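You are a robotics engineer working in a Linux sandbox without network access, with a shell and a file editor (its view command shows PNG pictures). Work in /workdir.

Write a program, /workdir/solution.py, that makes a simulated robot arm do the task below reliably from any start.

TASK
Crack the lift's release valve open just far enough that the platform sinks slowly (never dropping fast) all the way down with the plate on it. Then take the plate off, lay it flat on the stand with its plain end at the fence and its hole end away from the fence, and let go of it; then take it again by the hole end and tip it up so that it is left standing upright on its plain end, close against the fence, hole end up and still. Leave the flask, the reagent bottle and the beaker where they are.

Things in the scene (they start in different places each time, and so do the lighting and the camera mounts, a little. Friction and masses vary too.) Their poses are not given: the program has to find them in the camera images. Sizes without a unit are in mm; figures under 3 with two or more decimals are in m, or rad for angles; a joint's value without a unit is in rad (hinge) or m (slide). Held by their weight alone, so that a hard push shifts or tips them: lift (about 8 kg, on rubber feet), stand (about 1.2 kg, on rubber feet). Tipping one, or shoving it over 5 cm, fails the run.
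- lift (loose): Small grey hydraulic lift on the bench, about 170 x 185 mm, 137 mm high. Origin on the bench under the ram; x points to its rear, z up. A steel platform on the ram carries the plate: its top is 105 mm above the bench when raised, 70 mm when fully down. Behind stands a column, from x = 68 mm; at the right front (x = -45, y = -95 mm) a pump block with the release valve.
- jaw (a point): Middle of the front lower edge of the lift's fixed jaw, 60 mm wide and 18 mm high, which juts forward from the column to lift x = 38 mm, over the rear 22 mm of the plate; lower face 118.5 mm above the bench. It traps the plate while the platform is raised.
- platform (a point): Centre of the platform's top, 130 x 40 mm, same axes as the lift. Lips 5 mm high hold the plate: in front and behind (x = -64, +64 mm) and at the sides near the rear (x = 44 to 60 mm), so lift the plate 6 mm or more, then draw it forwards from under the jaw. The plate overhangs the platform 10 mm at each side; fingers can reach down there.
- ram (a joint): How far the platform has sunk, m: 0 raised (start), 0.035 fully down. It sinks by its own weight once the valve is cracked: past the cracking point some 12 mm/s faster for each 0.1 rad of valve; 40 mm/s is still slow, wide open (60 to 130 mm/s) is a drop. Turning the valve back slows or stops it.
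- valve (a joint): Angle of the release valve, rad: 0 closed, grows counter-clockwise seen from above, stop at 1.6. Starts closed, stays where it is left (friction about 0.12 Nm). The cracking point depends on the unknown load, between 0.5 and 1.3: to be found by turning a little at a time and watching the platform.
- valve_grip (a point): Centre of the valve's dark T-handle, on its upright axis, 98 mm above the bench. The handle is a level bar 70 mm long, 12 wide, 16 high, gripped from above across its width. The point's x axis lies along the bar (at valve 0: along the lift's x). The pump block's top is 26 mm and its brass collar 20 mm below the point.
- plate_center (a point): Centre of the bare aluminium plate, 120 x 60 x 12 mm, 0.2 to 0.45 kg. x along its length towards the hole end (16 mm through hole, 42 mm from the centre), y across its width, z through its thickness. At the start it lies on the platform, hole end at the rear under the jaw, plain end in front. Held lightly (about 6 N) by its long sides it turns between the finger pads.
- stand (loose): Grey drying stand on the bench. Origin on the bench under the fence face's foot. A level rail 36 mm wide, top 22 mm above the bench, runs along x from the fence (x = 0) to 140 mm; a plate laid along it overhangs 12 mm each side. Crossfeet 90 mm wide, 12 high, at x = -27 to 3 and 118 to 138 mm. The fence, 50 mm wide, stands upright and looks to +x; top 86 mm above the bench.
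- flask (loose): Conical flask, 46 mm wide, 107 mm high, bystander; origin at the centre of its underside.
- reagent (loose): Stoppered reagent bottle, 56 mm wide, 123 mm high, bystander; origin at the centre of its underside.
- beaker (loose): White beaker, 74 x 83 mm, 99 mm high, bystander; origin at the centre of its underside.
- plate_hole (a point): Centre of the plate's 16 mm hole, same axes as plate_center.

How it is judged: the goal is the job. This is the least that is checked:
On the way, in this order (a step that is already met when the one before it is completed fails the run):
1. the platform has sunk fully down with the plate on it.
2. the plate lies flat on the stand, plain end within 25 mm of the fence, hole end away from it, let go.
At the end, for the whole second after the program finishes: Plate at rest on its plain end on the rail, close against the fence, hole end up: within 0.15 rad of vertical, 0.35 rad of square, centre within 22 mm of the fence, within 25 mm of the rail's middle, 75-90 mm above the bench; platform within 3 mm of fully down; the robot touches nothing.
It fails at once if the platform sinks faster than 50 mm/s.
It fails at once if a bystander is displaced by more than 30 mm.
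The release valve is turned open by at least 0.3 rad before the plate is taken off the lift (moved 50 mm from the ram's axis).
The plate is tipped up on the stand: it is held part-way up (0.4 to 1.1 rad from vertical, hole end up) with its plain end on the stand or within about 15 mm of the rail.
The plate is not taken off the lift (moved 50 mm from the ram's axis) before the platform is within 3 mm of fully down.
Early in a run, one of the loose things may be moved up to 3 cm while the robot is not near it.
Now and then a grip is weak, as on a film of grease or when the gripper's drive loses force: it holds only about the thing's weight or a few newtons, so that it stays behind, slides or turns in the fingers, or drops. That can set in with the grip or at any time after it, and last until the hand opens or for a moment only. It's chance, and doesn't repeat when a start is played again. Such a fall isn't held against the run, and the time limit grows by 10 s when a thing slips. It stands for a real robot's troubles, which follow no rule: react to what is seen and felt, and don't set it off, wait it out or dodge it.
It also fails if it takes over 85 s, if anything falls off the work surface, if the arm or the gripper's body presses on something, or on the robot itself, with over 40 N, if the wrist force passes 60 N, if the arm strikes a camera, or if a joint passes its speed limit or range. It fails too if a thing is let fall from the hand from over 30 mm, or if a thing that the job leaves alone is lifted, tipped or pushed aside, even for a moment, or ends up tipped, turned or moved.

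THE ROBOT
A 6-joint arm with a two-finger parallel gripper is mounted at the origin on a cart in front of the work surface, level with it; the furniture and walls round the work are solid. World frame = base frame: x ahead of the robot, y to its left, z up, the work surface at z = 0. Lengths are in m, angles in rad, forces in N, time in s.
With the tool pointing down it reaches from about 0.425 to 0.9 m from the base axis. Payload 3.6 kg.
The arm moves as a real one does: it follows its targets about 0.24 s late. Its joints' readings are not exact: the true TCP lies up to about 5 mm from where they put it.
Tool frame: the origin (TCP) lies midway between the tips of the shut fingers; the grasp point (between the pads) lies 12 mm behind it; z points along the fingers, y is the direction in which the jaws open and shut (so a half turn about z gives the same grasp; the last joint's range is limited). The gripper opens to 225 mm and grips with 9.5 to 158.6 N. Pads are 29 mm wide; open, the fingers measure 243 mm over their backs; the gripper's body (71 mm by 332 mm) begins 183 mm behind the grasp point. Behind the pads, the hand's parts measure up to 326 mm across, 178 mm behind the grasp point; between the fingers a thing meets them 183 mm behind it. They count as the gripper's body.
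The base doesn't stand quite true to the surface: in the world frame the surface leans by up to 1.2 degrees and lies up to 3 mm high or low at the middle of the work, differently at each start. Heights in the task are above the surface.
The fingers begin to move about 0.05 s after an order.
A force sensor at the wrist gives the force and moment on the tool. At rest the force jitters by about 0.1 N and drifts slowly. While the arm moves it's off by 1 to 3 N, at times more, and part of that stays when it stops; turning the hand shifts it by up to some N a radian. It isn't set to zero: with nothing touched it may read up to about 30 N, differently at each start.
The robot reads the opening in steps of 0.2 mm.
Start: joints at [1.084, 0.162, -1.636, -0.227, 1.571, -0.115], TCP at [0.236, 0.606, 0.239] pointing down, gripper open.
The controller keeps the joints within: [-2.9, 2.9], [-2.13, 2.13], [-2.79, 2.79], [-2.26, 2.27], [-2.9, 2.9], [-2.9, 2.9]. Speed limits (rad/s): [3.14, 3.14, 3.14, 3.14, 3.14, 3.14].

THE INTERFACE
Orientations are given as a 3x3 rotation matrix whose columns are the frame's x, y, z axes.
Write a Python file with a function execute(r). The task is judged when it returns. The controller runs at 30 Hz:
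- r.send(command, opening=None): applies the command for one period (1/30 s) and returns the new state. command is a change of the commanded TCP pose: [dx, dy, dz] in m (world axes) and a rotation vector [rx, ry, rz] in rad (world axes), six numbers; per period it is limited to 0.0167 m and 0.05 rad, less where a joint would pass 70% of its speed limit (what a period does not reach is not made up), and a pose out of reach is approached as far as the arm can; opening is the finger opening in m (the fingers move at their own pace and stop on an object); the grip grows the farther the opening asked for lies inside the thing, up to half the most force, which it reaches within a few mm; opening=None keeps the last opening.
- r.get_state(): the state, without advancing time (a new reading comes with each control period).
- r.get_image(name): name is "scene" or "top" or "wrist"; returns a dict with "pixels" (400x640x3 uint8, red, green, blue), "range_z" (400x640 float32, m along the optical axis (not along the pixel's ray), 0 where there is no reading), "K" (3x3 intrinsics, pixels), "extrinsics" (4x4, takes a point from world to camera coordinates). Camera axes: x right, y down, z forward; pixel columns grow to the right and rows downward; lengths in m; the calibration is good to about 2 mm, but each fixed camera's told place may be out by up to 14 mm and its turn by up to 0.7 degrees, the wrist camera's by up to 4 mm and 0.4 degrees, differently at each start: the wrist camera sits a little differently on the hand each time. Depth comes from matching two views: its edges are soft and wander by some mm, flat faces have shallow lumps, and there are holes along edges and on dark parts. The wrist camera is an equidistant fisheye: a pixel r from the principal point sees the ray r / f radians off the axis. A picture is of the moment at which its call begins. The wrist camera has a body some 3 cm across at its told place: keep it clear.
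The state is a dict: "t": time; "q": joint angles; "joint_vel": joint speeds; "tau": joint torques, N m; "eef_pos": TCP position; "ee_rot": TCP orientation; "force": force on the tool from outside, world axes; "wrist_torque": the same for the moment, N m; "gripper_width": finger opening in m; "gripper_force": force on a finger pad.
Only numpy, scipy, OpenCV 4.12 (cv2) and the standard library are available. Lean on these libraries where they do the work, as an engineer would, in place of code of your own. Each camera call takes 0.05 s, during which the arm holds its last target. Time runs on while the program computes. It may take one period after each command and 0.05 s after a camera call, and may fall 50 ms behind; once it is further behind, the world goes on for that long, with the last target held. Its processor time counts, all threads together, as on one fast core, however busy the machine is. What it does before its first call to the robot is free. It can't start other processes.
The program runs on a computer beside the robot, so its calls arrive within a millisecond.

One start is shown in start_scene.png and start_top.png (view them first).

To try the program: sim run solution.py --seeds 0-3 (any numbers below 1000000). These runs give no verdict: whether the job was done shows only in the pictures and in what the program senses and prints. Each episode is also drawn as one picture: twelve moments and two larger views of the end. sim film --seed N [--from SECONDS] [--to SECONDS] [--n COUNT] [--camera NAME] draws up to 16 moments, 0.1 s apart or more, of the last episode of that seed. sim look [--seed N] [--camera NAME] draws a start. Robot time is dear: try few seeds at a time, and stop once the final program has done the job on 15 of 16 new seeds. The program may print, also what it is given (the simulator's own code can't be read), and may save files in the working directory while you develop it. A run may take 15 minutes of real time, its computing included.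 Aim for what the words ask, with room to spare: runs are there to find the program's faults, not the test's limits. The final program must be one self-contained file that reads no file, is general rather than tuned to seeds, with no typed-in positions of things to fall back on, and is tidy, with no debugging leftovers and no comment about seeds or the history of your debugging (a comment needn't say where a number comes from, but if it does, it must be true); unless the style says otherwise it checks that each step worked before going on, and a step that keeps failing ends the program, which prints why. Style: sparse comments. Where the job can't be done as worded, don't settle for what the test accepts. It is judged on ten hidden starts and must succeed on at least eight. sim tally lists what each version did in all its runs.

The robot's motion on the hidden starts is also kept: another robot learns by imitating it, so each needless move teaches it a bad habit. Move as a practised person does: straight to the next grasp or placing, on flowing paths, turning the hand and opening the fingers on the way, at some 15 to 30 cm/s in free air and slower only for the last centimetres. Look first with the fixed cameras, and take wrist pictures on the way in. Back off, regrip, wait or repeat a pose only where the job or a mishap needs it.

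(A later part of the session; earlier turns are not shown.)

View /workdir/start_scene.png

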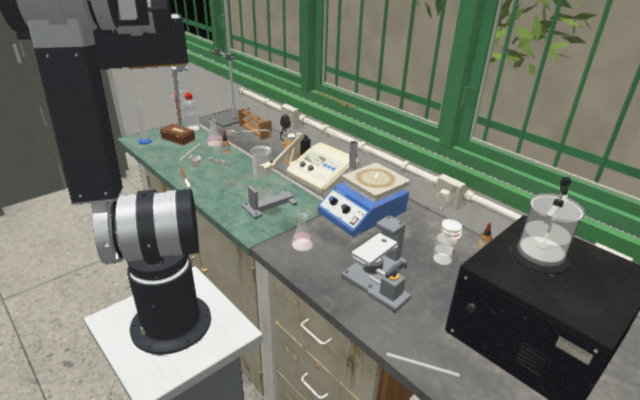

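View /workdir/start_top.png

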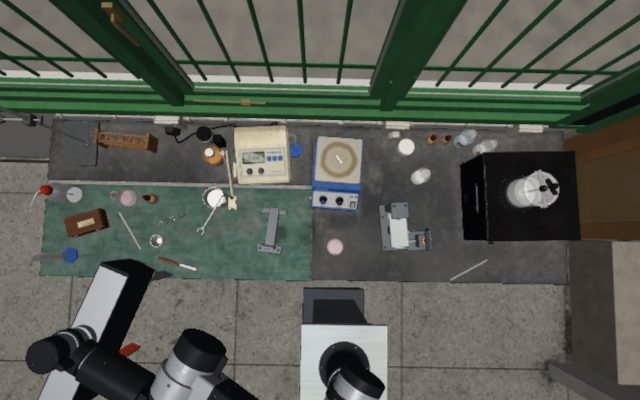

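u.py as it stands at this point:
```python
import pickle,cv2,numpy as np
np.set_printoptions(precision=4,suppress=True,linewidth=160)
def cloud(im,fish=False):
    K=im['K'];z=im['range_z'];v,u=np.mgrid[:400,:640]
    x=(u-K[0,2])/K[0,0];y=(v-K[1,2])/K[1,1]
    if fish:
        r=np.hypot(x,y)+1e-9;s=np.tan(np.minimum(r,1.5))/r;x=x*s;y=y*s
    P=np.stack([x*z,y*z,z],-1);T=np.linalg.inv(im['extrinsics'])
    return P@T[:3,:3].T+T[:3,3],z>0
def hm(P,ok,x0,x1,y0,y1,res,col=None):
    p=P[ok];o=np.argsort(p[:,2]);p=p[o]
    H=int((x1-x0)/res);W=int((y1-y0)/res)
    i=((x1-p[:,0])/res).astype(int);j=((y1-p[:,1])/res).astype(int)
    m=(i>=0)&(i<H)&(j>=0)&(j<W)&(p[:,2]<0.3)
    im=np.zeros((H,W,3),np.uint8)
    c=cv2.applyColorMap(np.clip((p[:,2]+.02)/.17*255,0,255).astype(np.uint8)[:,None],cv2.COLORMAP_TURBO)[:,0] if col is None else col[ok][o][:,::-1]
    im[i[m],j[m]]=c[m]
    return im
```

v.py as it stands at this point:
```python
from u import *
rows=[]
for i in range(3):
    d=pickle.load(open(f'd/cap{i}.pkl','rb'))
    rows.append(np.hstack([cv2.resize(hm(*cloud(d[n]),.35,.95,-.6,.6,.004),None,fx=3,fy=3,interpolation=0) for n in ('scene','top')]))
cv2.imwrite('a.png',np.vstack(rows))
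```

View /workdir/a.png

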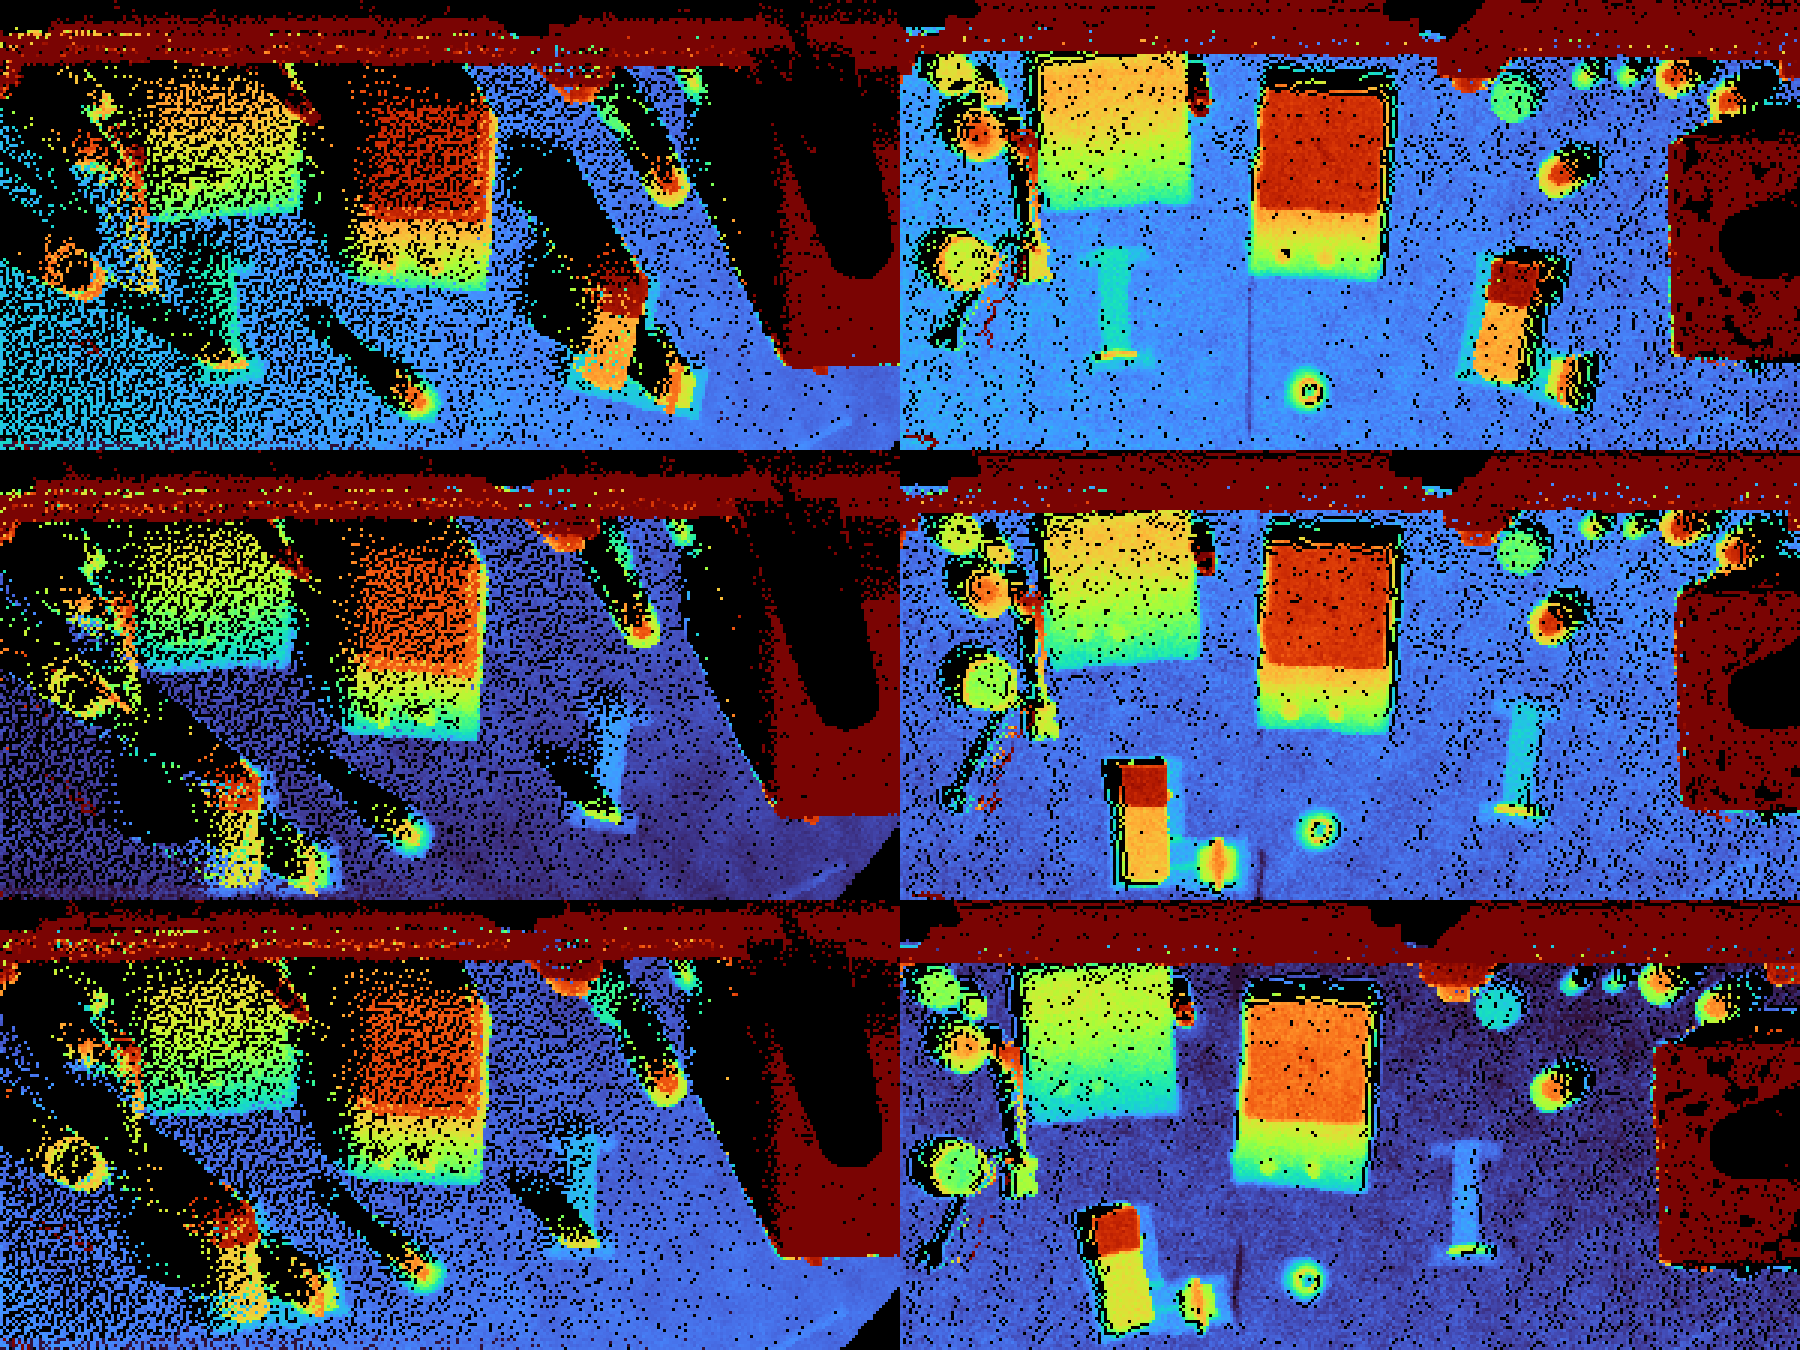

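```bash
cd /workdir; cat > coarse.py <<'E'
import numpy as np, cv2
from u import cloud
RES=.004;X0,X1,Y0,Y1=.28,.92,-.6,.6
def plane(p):
    A=np.c_[p[:,:2],np.ones(len(p))];c=np.array([0,0,np.median(p[np.abs(p[:,2])<.04,2])])
    for tol in (.02,.01,.005,.003):
        m=np.abs(p[:,2]-A@c)<tol;c=np.linalg.lstsq(A[m],p[m,2],rcond=None)[0]
    return c
def hmap(im):
    P,ok=cloud(im);p=P[ok];p=p[(p[:,0]>X0)&(p[:,0]<X1)&(p[:,1]>Y0)&(p[:,1]<Y1)]
    c=plane(p[::5]);h=p[:,2]-p[:,:2]@c[:2]-c[2]
    H=np.full((int((X1-X0)/RES)+1,int((Y1-Y0)/RES)+1),-1,np.float32)
    np.maximum.at(H,(((p[:,0]-X0)/RES).astype(int),((p[:,1]-Y0)/RES).astype(int)),h.astype(np.float32))
    H=np.where(H<-.5,cv2.medianBlur(H,3),H)
    return H,c
LIFT=[((.109,.125),[(-60,38,-30,30)],1),((.129,.145),[(38,90,-28,28)],1),((.06,.112),[(-75,-15,-115,-75)],1),((-.01,.03),[(-70,90,38,55),(-5,90,-110,-55),(-90,-72,-30,30)],.7)]
STAND=[((.016,.028),[(10,138,-16,16)],1),((-.006,.006),[(15,110,26,50),(15,110,-50,-26),(148,165,-45,45)],1),((.007,.017),[(120,136,22,43),(120,136,-43,-22),(-25,0,30,43),(-25,0,-43,-30)],.4),((.04,.095),[(-10,0,-24,24)],.5)]
def match(H,model):
    n=44;g=np.mgrid[-n:n+1,-n:n+1]*RES*1000;best=(-1,)
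    ms=[((H>a)&(H<b)).astype(np.float32) for (a,b),_,_ in model]
    for yaw in np.arange(-1,1.01,.08):
        c,s=np.cos(yaw),np.sin(yaw);x=c*g[0]+s*g[1];y=-s*g[0]+c*g[1];S=0
        for m,(_,bs,w) in zip(ms,model):
            k=sum(((x>b[0])&(x<b[1])&(y>b[2])&(y<b[3])) for b in bs).astype(np.float32)
            S=S+cv2.filter2D(m,-1,k*w/k.sum(),borderType=cv2.BORDER_CONSTANT)
        S/=sum(m[2] for m in model)
        i,j=np.unravel_index(S.argmax(),S.shape)
        if S[i,j]>best[0]:best=(S[i,j],X0+(i+.5)*RES,Y0+(j+.5)*RES,yaw)
    return np.array(best)
if __name__=='__main__':
    import pickle,time
    for i in range(8):
        d=pickle.load(open(f'd/cap{i}.pkl','rb'));t=time.time()
        H,c=hmap(d['top']);print(c,match(H,LIFT),match(H,STAND),time.time()-t)
    print((H[::4,::6]*1000).astype(int)[:,:25]);print((H[::4,::6]*1000).astype(int)[:,36:])
E
python3 coarse.py
```

```text
[-0.0036  0.0118  0.0101] [ 0.6556  0.51   -0.202  -0.2   ] [0.9167 0.482  0.31   0.04  ] 1.2390756607055664
[ 0.0162 -0.0029 -0.0065] [0.6364 0.438  0.274  0.04  ] [ 0.9003  0.474  -0.222  -0.12  ] 1.134845495223999
[-0.0196  0.0079  0.0022] [0.6227 0.446  0.302  0.12  ] [ 0.8586  0.49   -0.154  -0.04  ] 0.8547325134277344
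[0.0081 0.0182 0.0033] [ 0.608  0.494 -0.198 -0.2  ] [ 0.8628  0.474   0.302  -0.2   ] 0.7936139106750488
[-0.0145 -0.0007  0.0013] [ 0.6193  0.51   -0.182  -0.2   ] [ 0.8956  0.458   0.286  -0.12  ] 0.8237652778625488
[-0.0105 -0.003   0.0092] [ 0.6302  0.498  -0.206  -0.04  ] [ 0.8952  0.478   0.29   -0.04  ] 0.8597366809844971
[ 0.0178  0.0156 -0.0123] [ 0.6177  0.45    0.302  -0.12  ] [ 0.8958  0.502  -0.174   0.12  ] 0.882577657699585
[-0.0001  0.0171 -0.0085] [ 0.6125  0.442   0.278  -0.12  ] [ 0.8923  0.506  -0.178  -0.2   ] 0.8325824737548828
[[-1000 -1000 -1000 ... -1000 -1000 -1000]
 [-1000 -1000 -1000 ... -1000 -1000 -1000]
 [    0    -6   -20 ... -1000    -3    -3]
 ...
 [  208   210   220 ...   194   193   197]
 [  271   249   277 ...   237   241   241]
 [-1000 -1000 -1000 ... -1000 -1000 -1000]]
[[-1000 -1000 -1000 -1000 -1000 -1000 -1000 -1000 -1000 -1000 -1000 -1000 -1000   564 -1000]
 [-1000 -1000 -1000 -1000 -1000 -1000 -1000 -1000 -1000 -1000 -1000 -1000   567   566 -1000]
 [   -2 -1000 -1000 -1000 -1000 -1000   -28   -30 -1000 -1000   -24   -25   569   567 -1000]
 [   -3    -2   -10    -1     0     4     0     3     1     0    -2     0   565   564 -1000]
 [   -2     3     1     4    -2     1    -1     0     0     1     3   567   568   569 -1000]
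 [    0     4     0    -1    -2     1    -1     0     0     3    -4   567   565   569 -1000]
 [   36    84 -1000    -3    -3    -4     3    -2     1     0     1   567   567   570 -1000]
 [   95    91    60     2    -5     0     3     4     0    -1    -5   561   565   566 -1000]
 [   90    92    54     2     2    -1     1     1     2     4     0     1     0   557 -1000]
 [   93    91    75     0     0    -1     2     1     0    -3     2     2     0    -3 -1000]
 [   95    95 -1000     2     3     3     0    -2     2     1    -1    -4     2    -1 -1000]
 [   94    94    36    -7     0     1     0     0     2     0    -3   -10     0    -2 -1000]
 [   92    98 -1000     3     1    -4    -1    -2     0     3    -2    -2     4     0 -1000]
 [  143   138 -1000     0     0     0     0     0    -1    -1     5 -1000 -1000     0 -1000]
 [  141   132 -1000    -2     0    -4     0     0     1     1     0 -1000    19     0 -1000]
 [  138   139 -1000     1     0    -1     1     2     2     5     0 -1000    -2    -1 -1000]
 [-1000 -1000 -1000     3     0    -5     1     3     2     0     9     2    -1    -2 -1000]
 [   -3     0     5     0    -6    -3    -1     0   157    -6 -1000     0     2     0 -1000]
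 [   -9     3    -2     4     1    -2    51    10     0    11    68    71 -1000    -4 -1000]
 [   -3    -2     0    -1     1    -2    64 -1000     0 -1000    62    57    84    26 -1000]
 [    2    -5     0     0     0     4    67    57    38    89    65    60    87 -1000 -1000]
 [   -2     0    -5     1    -1    -1    52 -1000    20     6    61    56    64 -1000 -1000]
 [    0     0     2     1     0     0     4 -1000 -1000     4    74    78 -1000    14 -1000]
 [   -7    -6     2    -3     0     1    -1 -1000     0     1     2 -1000    11     6 -1000]
 [    0     1    12    17    18    32     5 -1000    -6     1     5    -4    -5     0 -1000]
 [   37    43    34    37    38    44    18 -1000     1    -1     5     1    -2     5 -1000]
 [   48    52    51    41    56    51    42 -1000     0    -3    -7     1     0     1 -1000]
 [   44    49    58    51    54    51    38 -1000     7     0    -2    -1    -2    -1 -1000]
 [   57    58    52    56    58    55    47   100 -1000    64     1    -5     0     0 -1000]
 [   63    59    59    66    65    67    47   120    36    86    86    11    -2     2 -1000]
 [   67    68    71    69    67    65    61   133    91   104   100 -1000     3     4 -1000]
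 [   72    72    64    70    79    77    72     4 -1000    90 -1000 -1000     1     6 -1000]
 [   80    76    74    79    80    84    74     0 -1000    75 -1000 -1000     4     0 -1000]
 [   82    90    78    77    77    78    75    -2    64    79 -1000 -1000     0    -2 -1000]
 [   85    84    84    80    83    81    74 -1000     0    83    46    70    13    -4 -1000]
 [   80    87    83    84    83    75 -1000    -2     1 -1000    72 -1000    57     6 -1000]
 [   81    77    76    78    76    70 -1000     3     3 -1000    58    69 -1000    14 -1000]
 [  197   190   188   179    45   183   198   190     4     2     0   183    39   125 -1000]
 [  195   194   199   251   196   194   202   199   201   202   700   749   211   313 -1000]
 [  242   240   241   247   240    10   241   245   242    16   724   742     0 -1000 -1000]
 [-1000 -1000 -1000 -1000 -1000 -1000 -1000 -1000 -1000 -1000 -1000 -1000 -1000 -1000 -1000]]
```

```bash
cd /workdir; cat > v.py <<'E'
from u import *
from coarse import *
import sys
np.set_printoptions(threshold=sys.maxsize,linewidth=200)
for i,(x,y) in ((0,(.51,-.2)),(1,(.438,.274))):
    d=pickle.load(open(f'd/cap{i}.pkl','rb'))
    for n in ('top','scene'):
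        H,c=hmap(d[n]);a=int((x-X0)/RES);b=int((y-Y0)/RES)
        print(n);print(np.maximum(H[a+28:a-24:-3,b+14:b-36:-2]*1000,-1).astype(int))
H,c=hmap(d['top']);print(np.maximum(H[::-8,:60:4][:,::-1]*1000,-1).astype(int))
E
python3 v.py
```

```text
top
[[  1   4   3   1   0   4   6   2   7   4   2   2  -1   9   1   0   1   0   0   1   1  -1  -1  -1  -1]
 [  9   1   4  13  15  17  13  17  -1  -1  -1  -1  -1  -1  -1  -1   3   0   0   2  -1   0   4   1   0]
 [  0   3   4  16  15  19 137 135 134 135 118 114  -1  -1  -1  -1  57  -1  18   3  -1   3  -1   3   6]
 [  0   4   3  17  16  19 140 139 142 139 139 143 136 126  -1  89  -1  -1  -1  -1  -1  -1  -1   0  -1]
 [ -1  -1  -1  19  20  19 140 135 136 136 140 135 134 118 103  -1  -1  26  -1  -1  -1  -1   0   0  -1]
 [  4   2   4  22  22 132 139 138 133 139 139 138 138 117  -1  -1  37  -1   3  -1   0   1  -1   3   0]
 [  4   6  11  15  20 132 137 139 137 139 138 140 119  99  -1  -1  -1  -1  -1  -1   1   3   3   1   1]
 [  0   4  16  17  20  92  89  93  89  96  96 100  -1  -1  -1   0  -1   5  -1  -1  -1   1   1   0   0]
 [  2   3  19  21  26  88  92  94  89  95  90  81  -1  41  20  -1   0  -1  -1   1   0   2   2   0   0]
 [ -1  10  18  17  94  95  93  88  90  97  93  85  69  -1  11   0   0   3  -1   0  -1   0   1   3   0]
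 [ -1  15  18  26  93  94  91  90  90  92  90  78  -1  30  -1  -1   0   2   0   0  -1   2  -1   1  -1]
 [  0  19  24  90  97  96  94  92  87  94  94  78  -1  -1  14  -1   0   4   3  -1   2   4  -1  -1   2]
 [  9  19  19  88  95  93  93  93  97  94  83  54  -1  30  20  20  22  24  12  88  78  23  29   8   3]
 [ 15  18  17  93  89  90  92  93  95  92  80  -1  -1  29  20  23  77  74 105  85  -1  -1  36  -1   4]
 [ 18  21  21  83  93  92  95  91  93  91  -1  -1  40  29  31  37  70 100 104  91  -1  -1  -1  -1   1]
 [ 16  19  20  16  23  24  38  36  66  33  -1  41  20  23  23  73  80 104  94  -1  67  -1  -1  -1   0]
 [  1   6   1   0   3   3   4  11  11   9  12  22  17  19  31  76  70 107  88  64  -1  -1  -1   6   1]
 [  4   0  -1  -1   2  -1   2   1  -1   1   0   0   4  14  12  18  38  74  47  -1  -1  -1  16   5   0]]
scene
[[ -1  -1  -1  -1  -1  -1  -1  -1  -1  -1  -1  18   1   1   0   0  -1   0   2  -1   1   1   2   0  -1]
 [ -1  -1  -1  -1  -1  -1  -1  -1 117  -1  -1  -1   8   0   2   0   3   0  -1   1   0   6   1   3   1]
 [ -1  -1  -1  -1  -1 119  -1  -1  -1  -1  -1 124  -1 110  -1   0   0  -1   0  -1   0   2   2   2   2]
 [ -1  -1  -1  -1  -1  -1  -1  -1 134 136 130 130  -1  83 124   9   8   1   1   1   1  -1   2   0   1]
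 [ -1  -1  -1  -1  -1 120  -1  -1 137 137 137 138 139 137 137  19  16   6   0   2   0   1   0   0   0]
 [ -1  -1  57  -1  -1  78 125 132 138 140 137 135 137 102 137  20  15   0   0  -1   0   0   0   1   0]
 [ -1  -1  -1  -1  -1  -1  -1 133 138 135 139 139 139 135 137  17  15  -1  -1   0   0   2   1   2   1]
 [ -1  -1  -1  -1  -1  -1  -1  92 134 133 135 135 137 136  82  20  19   0   0  -1  -1   0   0   3   2]
 [ -1  -1  -1  -1  77  -1  -1  91  93  92  31  92  92  92  -1  23   2   1   1   0   0   0   1   3   1]
 [ -1  -1  -1  -1  -1  -1  89  91  91  89  92  92  93  -1  -1  20  16   0   0   2   2   0   0   0   6]
 [ -1  -1  -1  -1  83  87  90  92  91  93  91  91  95  -1  -1  29  44  -1  19   0   2   0   0   0   1]
 [ 10  -1  -1  80  87  -1  92  92  90  92  95  93  90  -1  -1  -1  -1  -1  -1   2   1   0   0   1   1]
 [ -1  -1  23  21  19  93  24  93  92  95  96  92  92  -1  -1  -1  -1  -1  89  -1  -1   2   1   0  -1]
 [ -1  -1  15  17  20  93  95  92  93  96  96  93  -1  -1  -1  -1  -1  -1  93  83 101  -1  10   5   7]
 [  8  16  17  18  75  22  93  19  93  94  95  91  -1  -1  -1  -1  -1  -1  -1  74 105  70  64  16  15]
 [  2  12  19  17  19  86  94  93  93  94  93  31  36  -1  -1  -1  -1  -1  95 107 103  72  74  19  16]
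 [  0   8  12  20  18  18  20  19  21  20  20  24  22  19  24  -1  86  -1  77 107 101  78  71  18  14]
 [  1   1   0  -1   0   1  -1  -1  -1  17  18  14  21  19  20  60  67  96  79 105  75  74  61  16   0]]
top
[[  0  -1   0   4  -1   0  -1  -1   1   1  -1  -1   1   2  -1   2  -1   0   2   0  -1  -1   0  -1  -1]
 [  4   9  -1  -1  -1  10  -1  -1  25  -1  43  10  11   7   3   0   5   2   2  -1   3   1   4   0   2]
 [ -1  -1  -1 120 125 117 119 120 120 120 126  25  21  19   6   7   0   0  -1  -1  -1   4   3   0   0]
 [  0  -1  -1  -1 143 141 139 137 139 136 135  30  17   9   0   0  -1   1   0   0  -1   0   7   1  -1]
 [ 14  -1  -1  -1 139 140 142 135 135 134 132  19  13  12   2   1   1   4  -1   5  -1   7   0   6  -1]
 [ -1  28  -1 110 137 137 136 140 138 133 141  99  17  15   0  -1   1   3   0   0   5   6   2   4   4]
 [ -1  18  -1 101 122 131 129 136 136 134 133  23  16  18   2   0   1  -1  -1  -1   0   3   6   0   0]
 [  2   8  31  77  96  99  95  95  97  96  96  30  20   7   1  -1  -1  -1   0   2   2   0   0  -1  -1]
 [ -1  12  31  -1  92  92  96 102  99  96  96  19  21  14   1  -1   5  -1   2   3   0   1  -1  -1   2]
 [  0  14  28  -1  86  97  95  95  96  99  95  19  21  16   4  -1   5   0  -1   3  -1  -1   0   2   1]
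 [ -1  10  24  59  89  95  96  93  98  97  91  72  39  35  12  14  13  14  12  70  53  12  19  14  10]
 [  5   4  18  -1  85  96  94  93  93  91  95  75  23  20  14  17  28  66  80 105 100  72  39  15  14]
 [  3   5  13  30  78  91  95  97  93  88  94  74  19  20  14  17  50  69  89 104 102  80  67  25  17]
 [  0   4  10  29  68  95  97  93  94  94  96  83  32  34  33  30  50  73  94 104 105  84  61  24  16]
 [  6   0  13  30  78  93  90  92  92  91  95  44  20  23  18  20  37  71  76 104  93  72  59  27  14]
 [  0   2  14  22  -1  36  43  46  36  36  20  22  16  19  19  14  26  33  -1  93  68  28  22  23   6]
 [ -1   0   5   3  -1   0   0   0   5  -1   0  -1  -1   0   3  -1   6   5  19  13  15   2  -1   6   1]
 [ -1   0   1  -1  -1   2   0   0   1   4  -1   0  -1  -1  -1   0   1   1   2  -1   0  -1   0   0   0]]
scene
[[ -1  -1 112  -1  -1  -1   4  -1  -1   3   1  -1   0   0   0  -1   3  -1  -1  -1  -1  -1   2   1  -1]
 [ -1  -1  -1  -1  -1  -1  -1  25  -1  10   0   0   1   0   0   0  -1  -1  -1  -1  -1  -1  -1  -1  -1]
 [ -1  -1  -1  -1 130  -1  -1  48 120  12  10   0  -1   1  -1   1   2   0  -1  -1  -1  -1  -1  -1  -1]
 [ -1  -1  -1  -1 137  -1  -1 136  77 129  20  13   0  -1  -1   1  -1  -1   0   3  -1  -1  -1  -1  -1]
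 [ 13  18  36  34 138 137 137 141 139 142  18  11  11   0  -1   1   0   0  -1  -1   4   9  -1  -1  -1]
 [ -1  21 105  91 135 137 137 107 137 135  20  21   4   0  -1  -1  -1  -1   3   0   1  -1  -1  10  -1]
 [ -1  -1 127 116 134  89 138 136 137 129  85  20  18   2   0   0  -1  -1  -1   0   0  -1   4   5   5]
 [ -1  -1  88  -1  95  93  -1  95  91  93  24  -1  -1  21   1   3   2   0   0  -1  -1  -1  -1   3   1]
 [ -1  -1  -1  -1  -1  55  97  94  97  94  -1  -1  52  -1  -1   8   3   0  -1  -1   2  -1  -1   1   2]
 [ -1  -1  -1  91  -1  92  96  96  96  91  -1  -1  -1  -1  -1  -1  34   7   3   3  -1   0   0   0   1]
 [ -1  82  -1  -1  92  94  94  95  96  96  95  -1  -1  -1  -1  75  80  -1  -1  -1  -1  12   0  -1   0]
 [ 18  21  27  22  90  92  93  55  96  58  65  -1  -1  -1  -1  -1  64  64 101  66  19  20  19  15  -1]
 [ -1  18  17  19  25  93  59  93  93  83  -1  67  -1  -1  -1  91  -1  73 102  71  56  34  14   1   0]
 [ -1  20  87  91  20  19  96  95  92  84  97  -1  -1  -1  83  -1  95  -1 102  76  74  40  16  19   2]
 [ 16  70  21  92  94  16  95  91  96  95  18  17  17  42  -1  -1  70  84  98  72  70  42  22  18   0]
 [ 17  -1  21  22  82  85  87  89  89  20  16  19  21  17  -1  79  80  97 100 102  68  46  19  19   3]
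 [  3  11  15   0  16  11   0   6  -1  -1   2   0  13  11  18  16  12   9  99 103   7   1   1   3   0]
 [ -1   0  -1  -1  -1   0  -1  -1  -1  -1  -1   0  -1   0   0  -1  -1   0   0  -1   0  -1   0  -1   1]]
[[ -1  -1  -1  -1  -1  -1  -1  -1  -1  -1  -1  -1  -1  -1  -1]
 [200  57   0 198 200 199 204 197 196 193 195 204 197 199 197]
 [ 34  -1  -1  79 117  -1  -1  -1   9   0  19  22  -1  -1 155]
 [  0  -1  -1  64  76  65   3  10  78  84  -1  -1  -1  -1   7]
 [  3   2   3   0   5   3  -1   1  78  93  84  -1  -1  -1  -1]
 [  0   1   0  -1  28 162 168  -1  -1  -1  -1  -1  -1  -1  -1]
 [  3   1  -1   1 207 183 212 213 212 214 215 210 212 217 213]
 [  3  -1   0   3 208 212 215 212 216 211 213 212 219 217  -1]
 [  1   4  -1   3 194 217 215 214 221 226 348 345 341 330  -1]
 [  1  -1   0  -1 187 218 216 219 346 346 346 349  -1  -1  -1]
 [  6   4   3   1 177 213 215 218 348 347 346 396 374 359  -1]
 [  3   0   5  -1  -1 215 211 216 213 219 223 348 226 309 208]
 [  0   2   1   4 113 202 215 212 218 210 217 216 216 217 210]
 [ -1   2   0  -1  -1 197 213 213 215 209 208 212 216 217 216]
 [  2   4   1   0   0 213 214 204 208 198 204 177 171 214 210]
 [  2  -1   4   0   2  -1   2  -1   0  -1  -1  -1   0  -1   4]
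 [  2   5   0  -1  -1   6   0  -1   0  -1   2   4  -1   0   2]
 [ -1   1  -1   1  -1  -1   1   2   4   2   4   0   0   6   2]
 [  0   0   0   3  10   4   2   1   0   2  -1   1  -1   0   0]
 [ -1  -1  -1  -1  -1  -1  -1  -1  -1  -1  -1  -1  -1  -1  -1]
 [ -1  -1  -1  -1  -1  -1  -1  -1  -1  -1  -1  -1  -1  -1  -1]]
```

```bash
cd /workdir; cat > v.py <<'E'
from u import *
from coarse import *
out=[]
for i in range(8):
    d=pickle.load(open(f'd/cap{i}.pkl','rb'))
    H,c=hmap(d['top']);_,x,y,yaw=match(H,LIFT)
    a=int((x-X0)/RES);b=int((y-Y0)/RES);print(i,np.median(H[a-8:a+4,b-4:b+4]))
    im=d['scene'];p=im['K']@(im['extrinsics']@[x,y,.07,1])[:3];u,v=(p[:2]/p[2]).astype(int)
    out.append(cv2.resize(im['pixels'][v-55:v+55,u-55:u+55,::-1],None,fx=4,fy=4,interpolation=cv2.INTER_CUBIC))
cv2.imwrite('a.png',np.vstack([np.hstack(out[:4]),np.hstack(out[4:])]))
E
python3 v.py
```

View /workdir/a.png

```text
0 0.09237132
1 0.095580816
2 0.08400057
3 0.082900256
4 0.0998648
5 0.10538143
6 0.09857009
7 0.09303846
```

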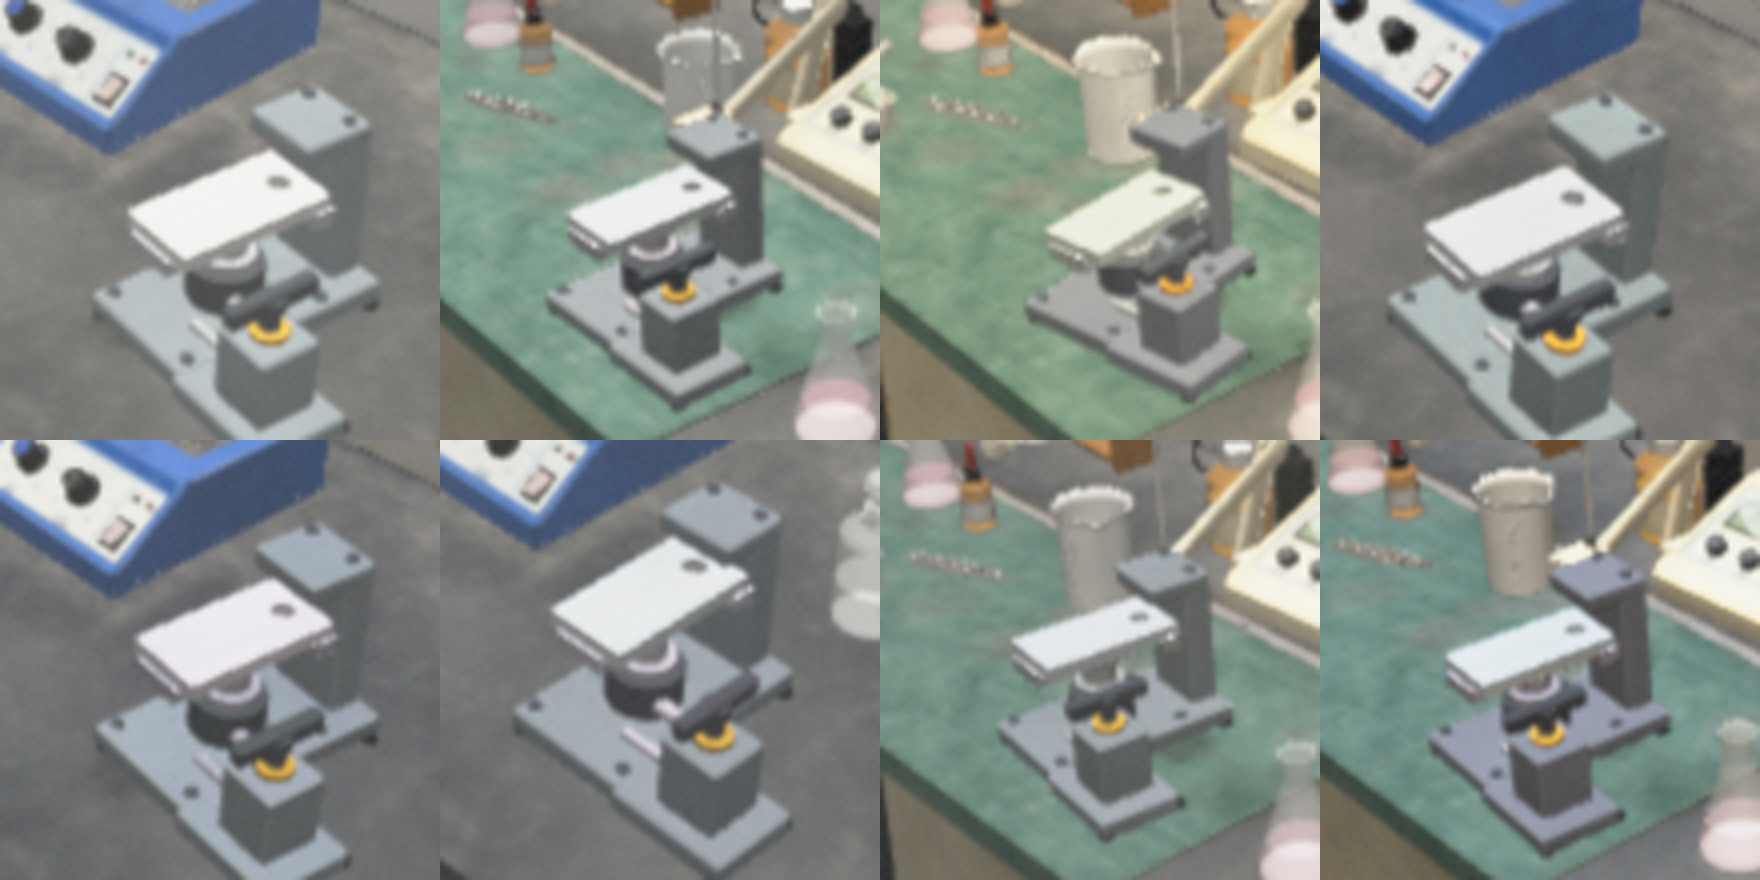

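```bash
cd /workdir; cat > cap2.py <<'E'
import numpy as np, pickle, sys
sys.path.insert(0,'/workdir')
def cloud(im):
    K=im['K'];z=im['range_z'];v,u=np.mgrid[:400,:640]
    x=(u-K[0,2])/K[0,0];y=(v-K[1,2])/K[1,1]
    P=np.stack([x*z,y*z,z],-1);T=np.linalg.inv(im['extrinsics'])
    return (P@T[:3,:3].T+T[:3,3])[z>0]
def execute(r):
    for k in range(8):
        t=r.get_state()['t'];p=cloud(r.get_image('top'))
        m=(np.abs(p[:,0]-.49)<.02)&(np.abs(p[:,1]+.2)<.012)
        print(t,np.median(p[m,2]))
        for _ in range(3 if k<4 else 25): r.send([0]*6)
E
sim run cap2.py --seeds 0; sim look --seed 0 --camera scene; ls pics
```

```text
seed 0: ran (5.43 s)
  peaks (forces smoothed over 0.04 s; joint_speed as a share of its limit): {'wrist_N': 0.29, 'joint_speed': 0.0}
  printed:
    0.0 0.09917092906516489
    0.15 0.09546643266700239
    0.3 0.09246565634862192
    0.45 0.08929725547616463
    0.6 0.08716253017205766
    1.4833 0.08724295084364098
    2.3667 0.08866199435243605
    3.25 0.08695182227052511
seed 0 drawn, picture: /workdir/pics/film_9_0.png
1 run
picture: /workdir/pics/look_1.png
film_9_0.png
look_1.png
```

View /workdir/pics/look_1.png

View /workdir/pics/film_9_0.png

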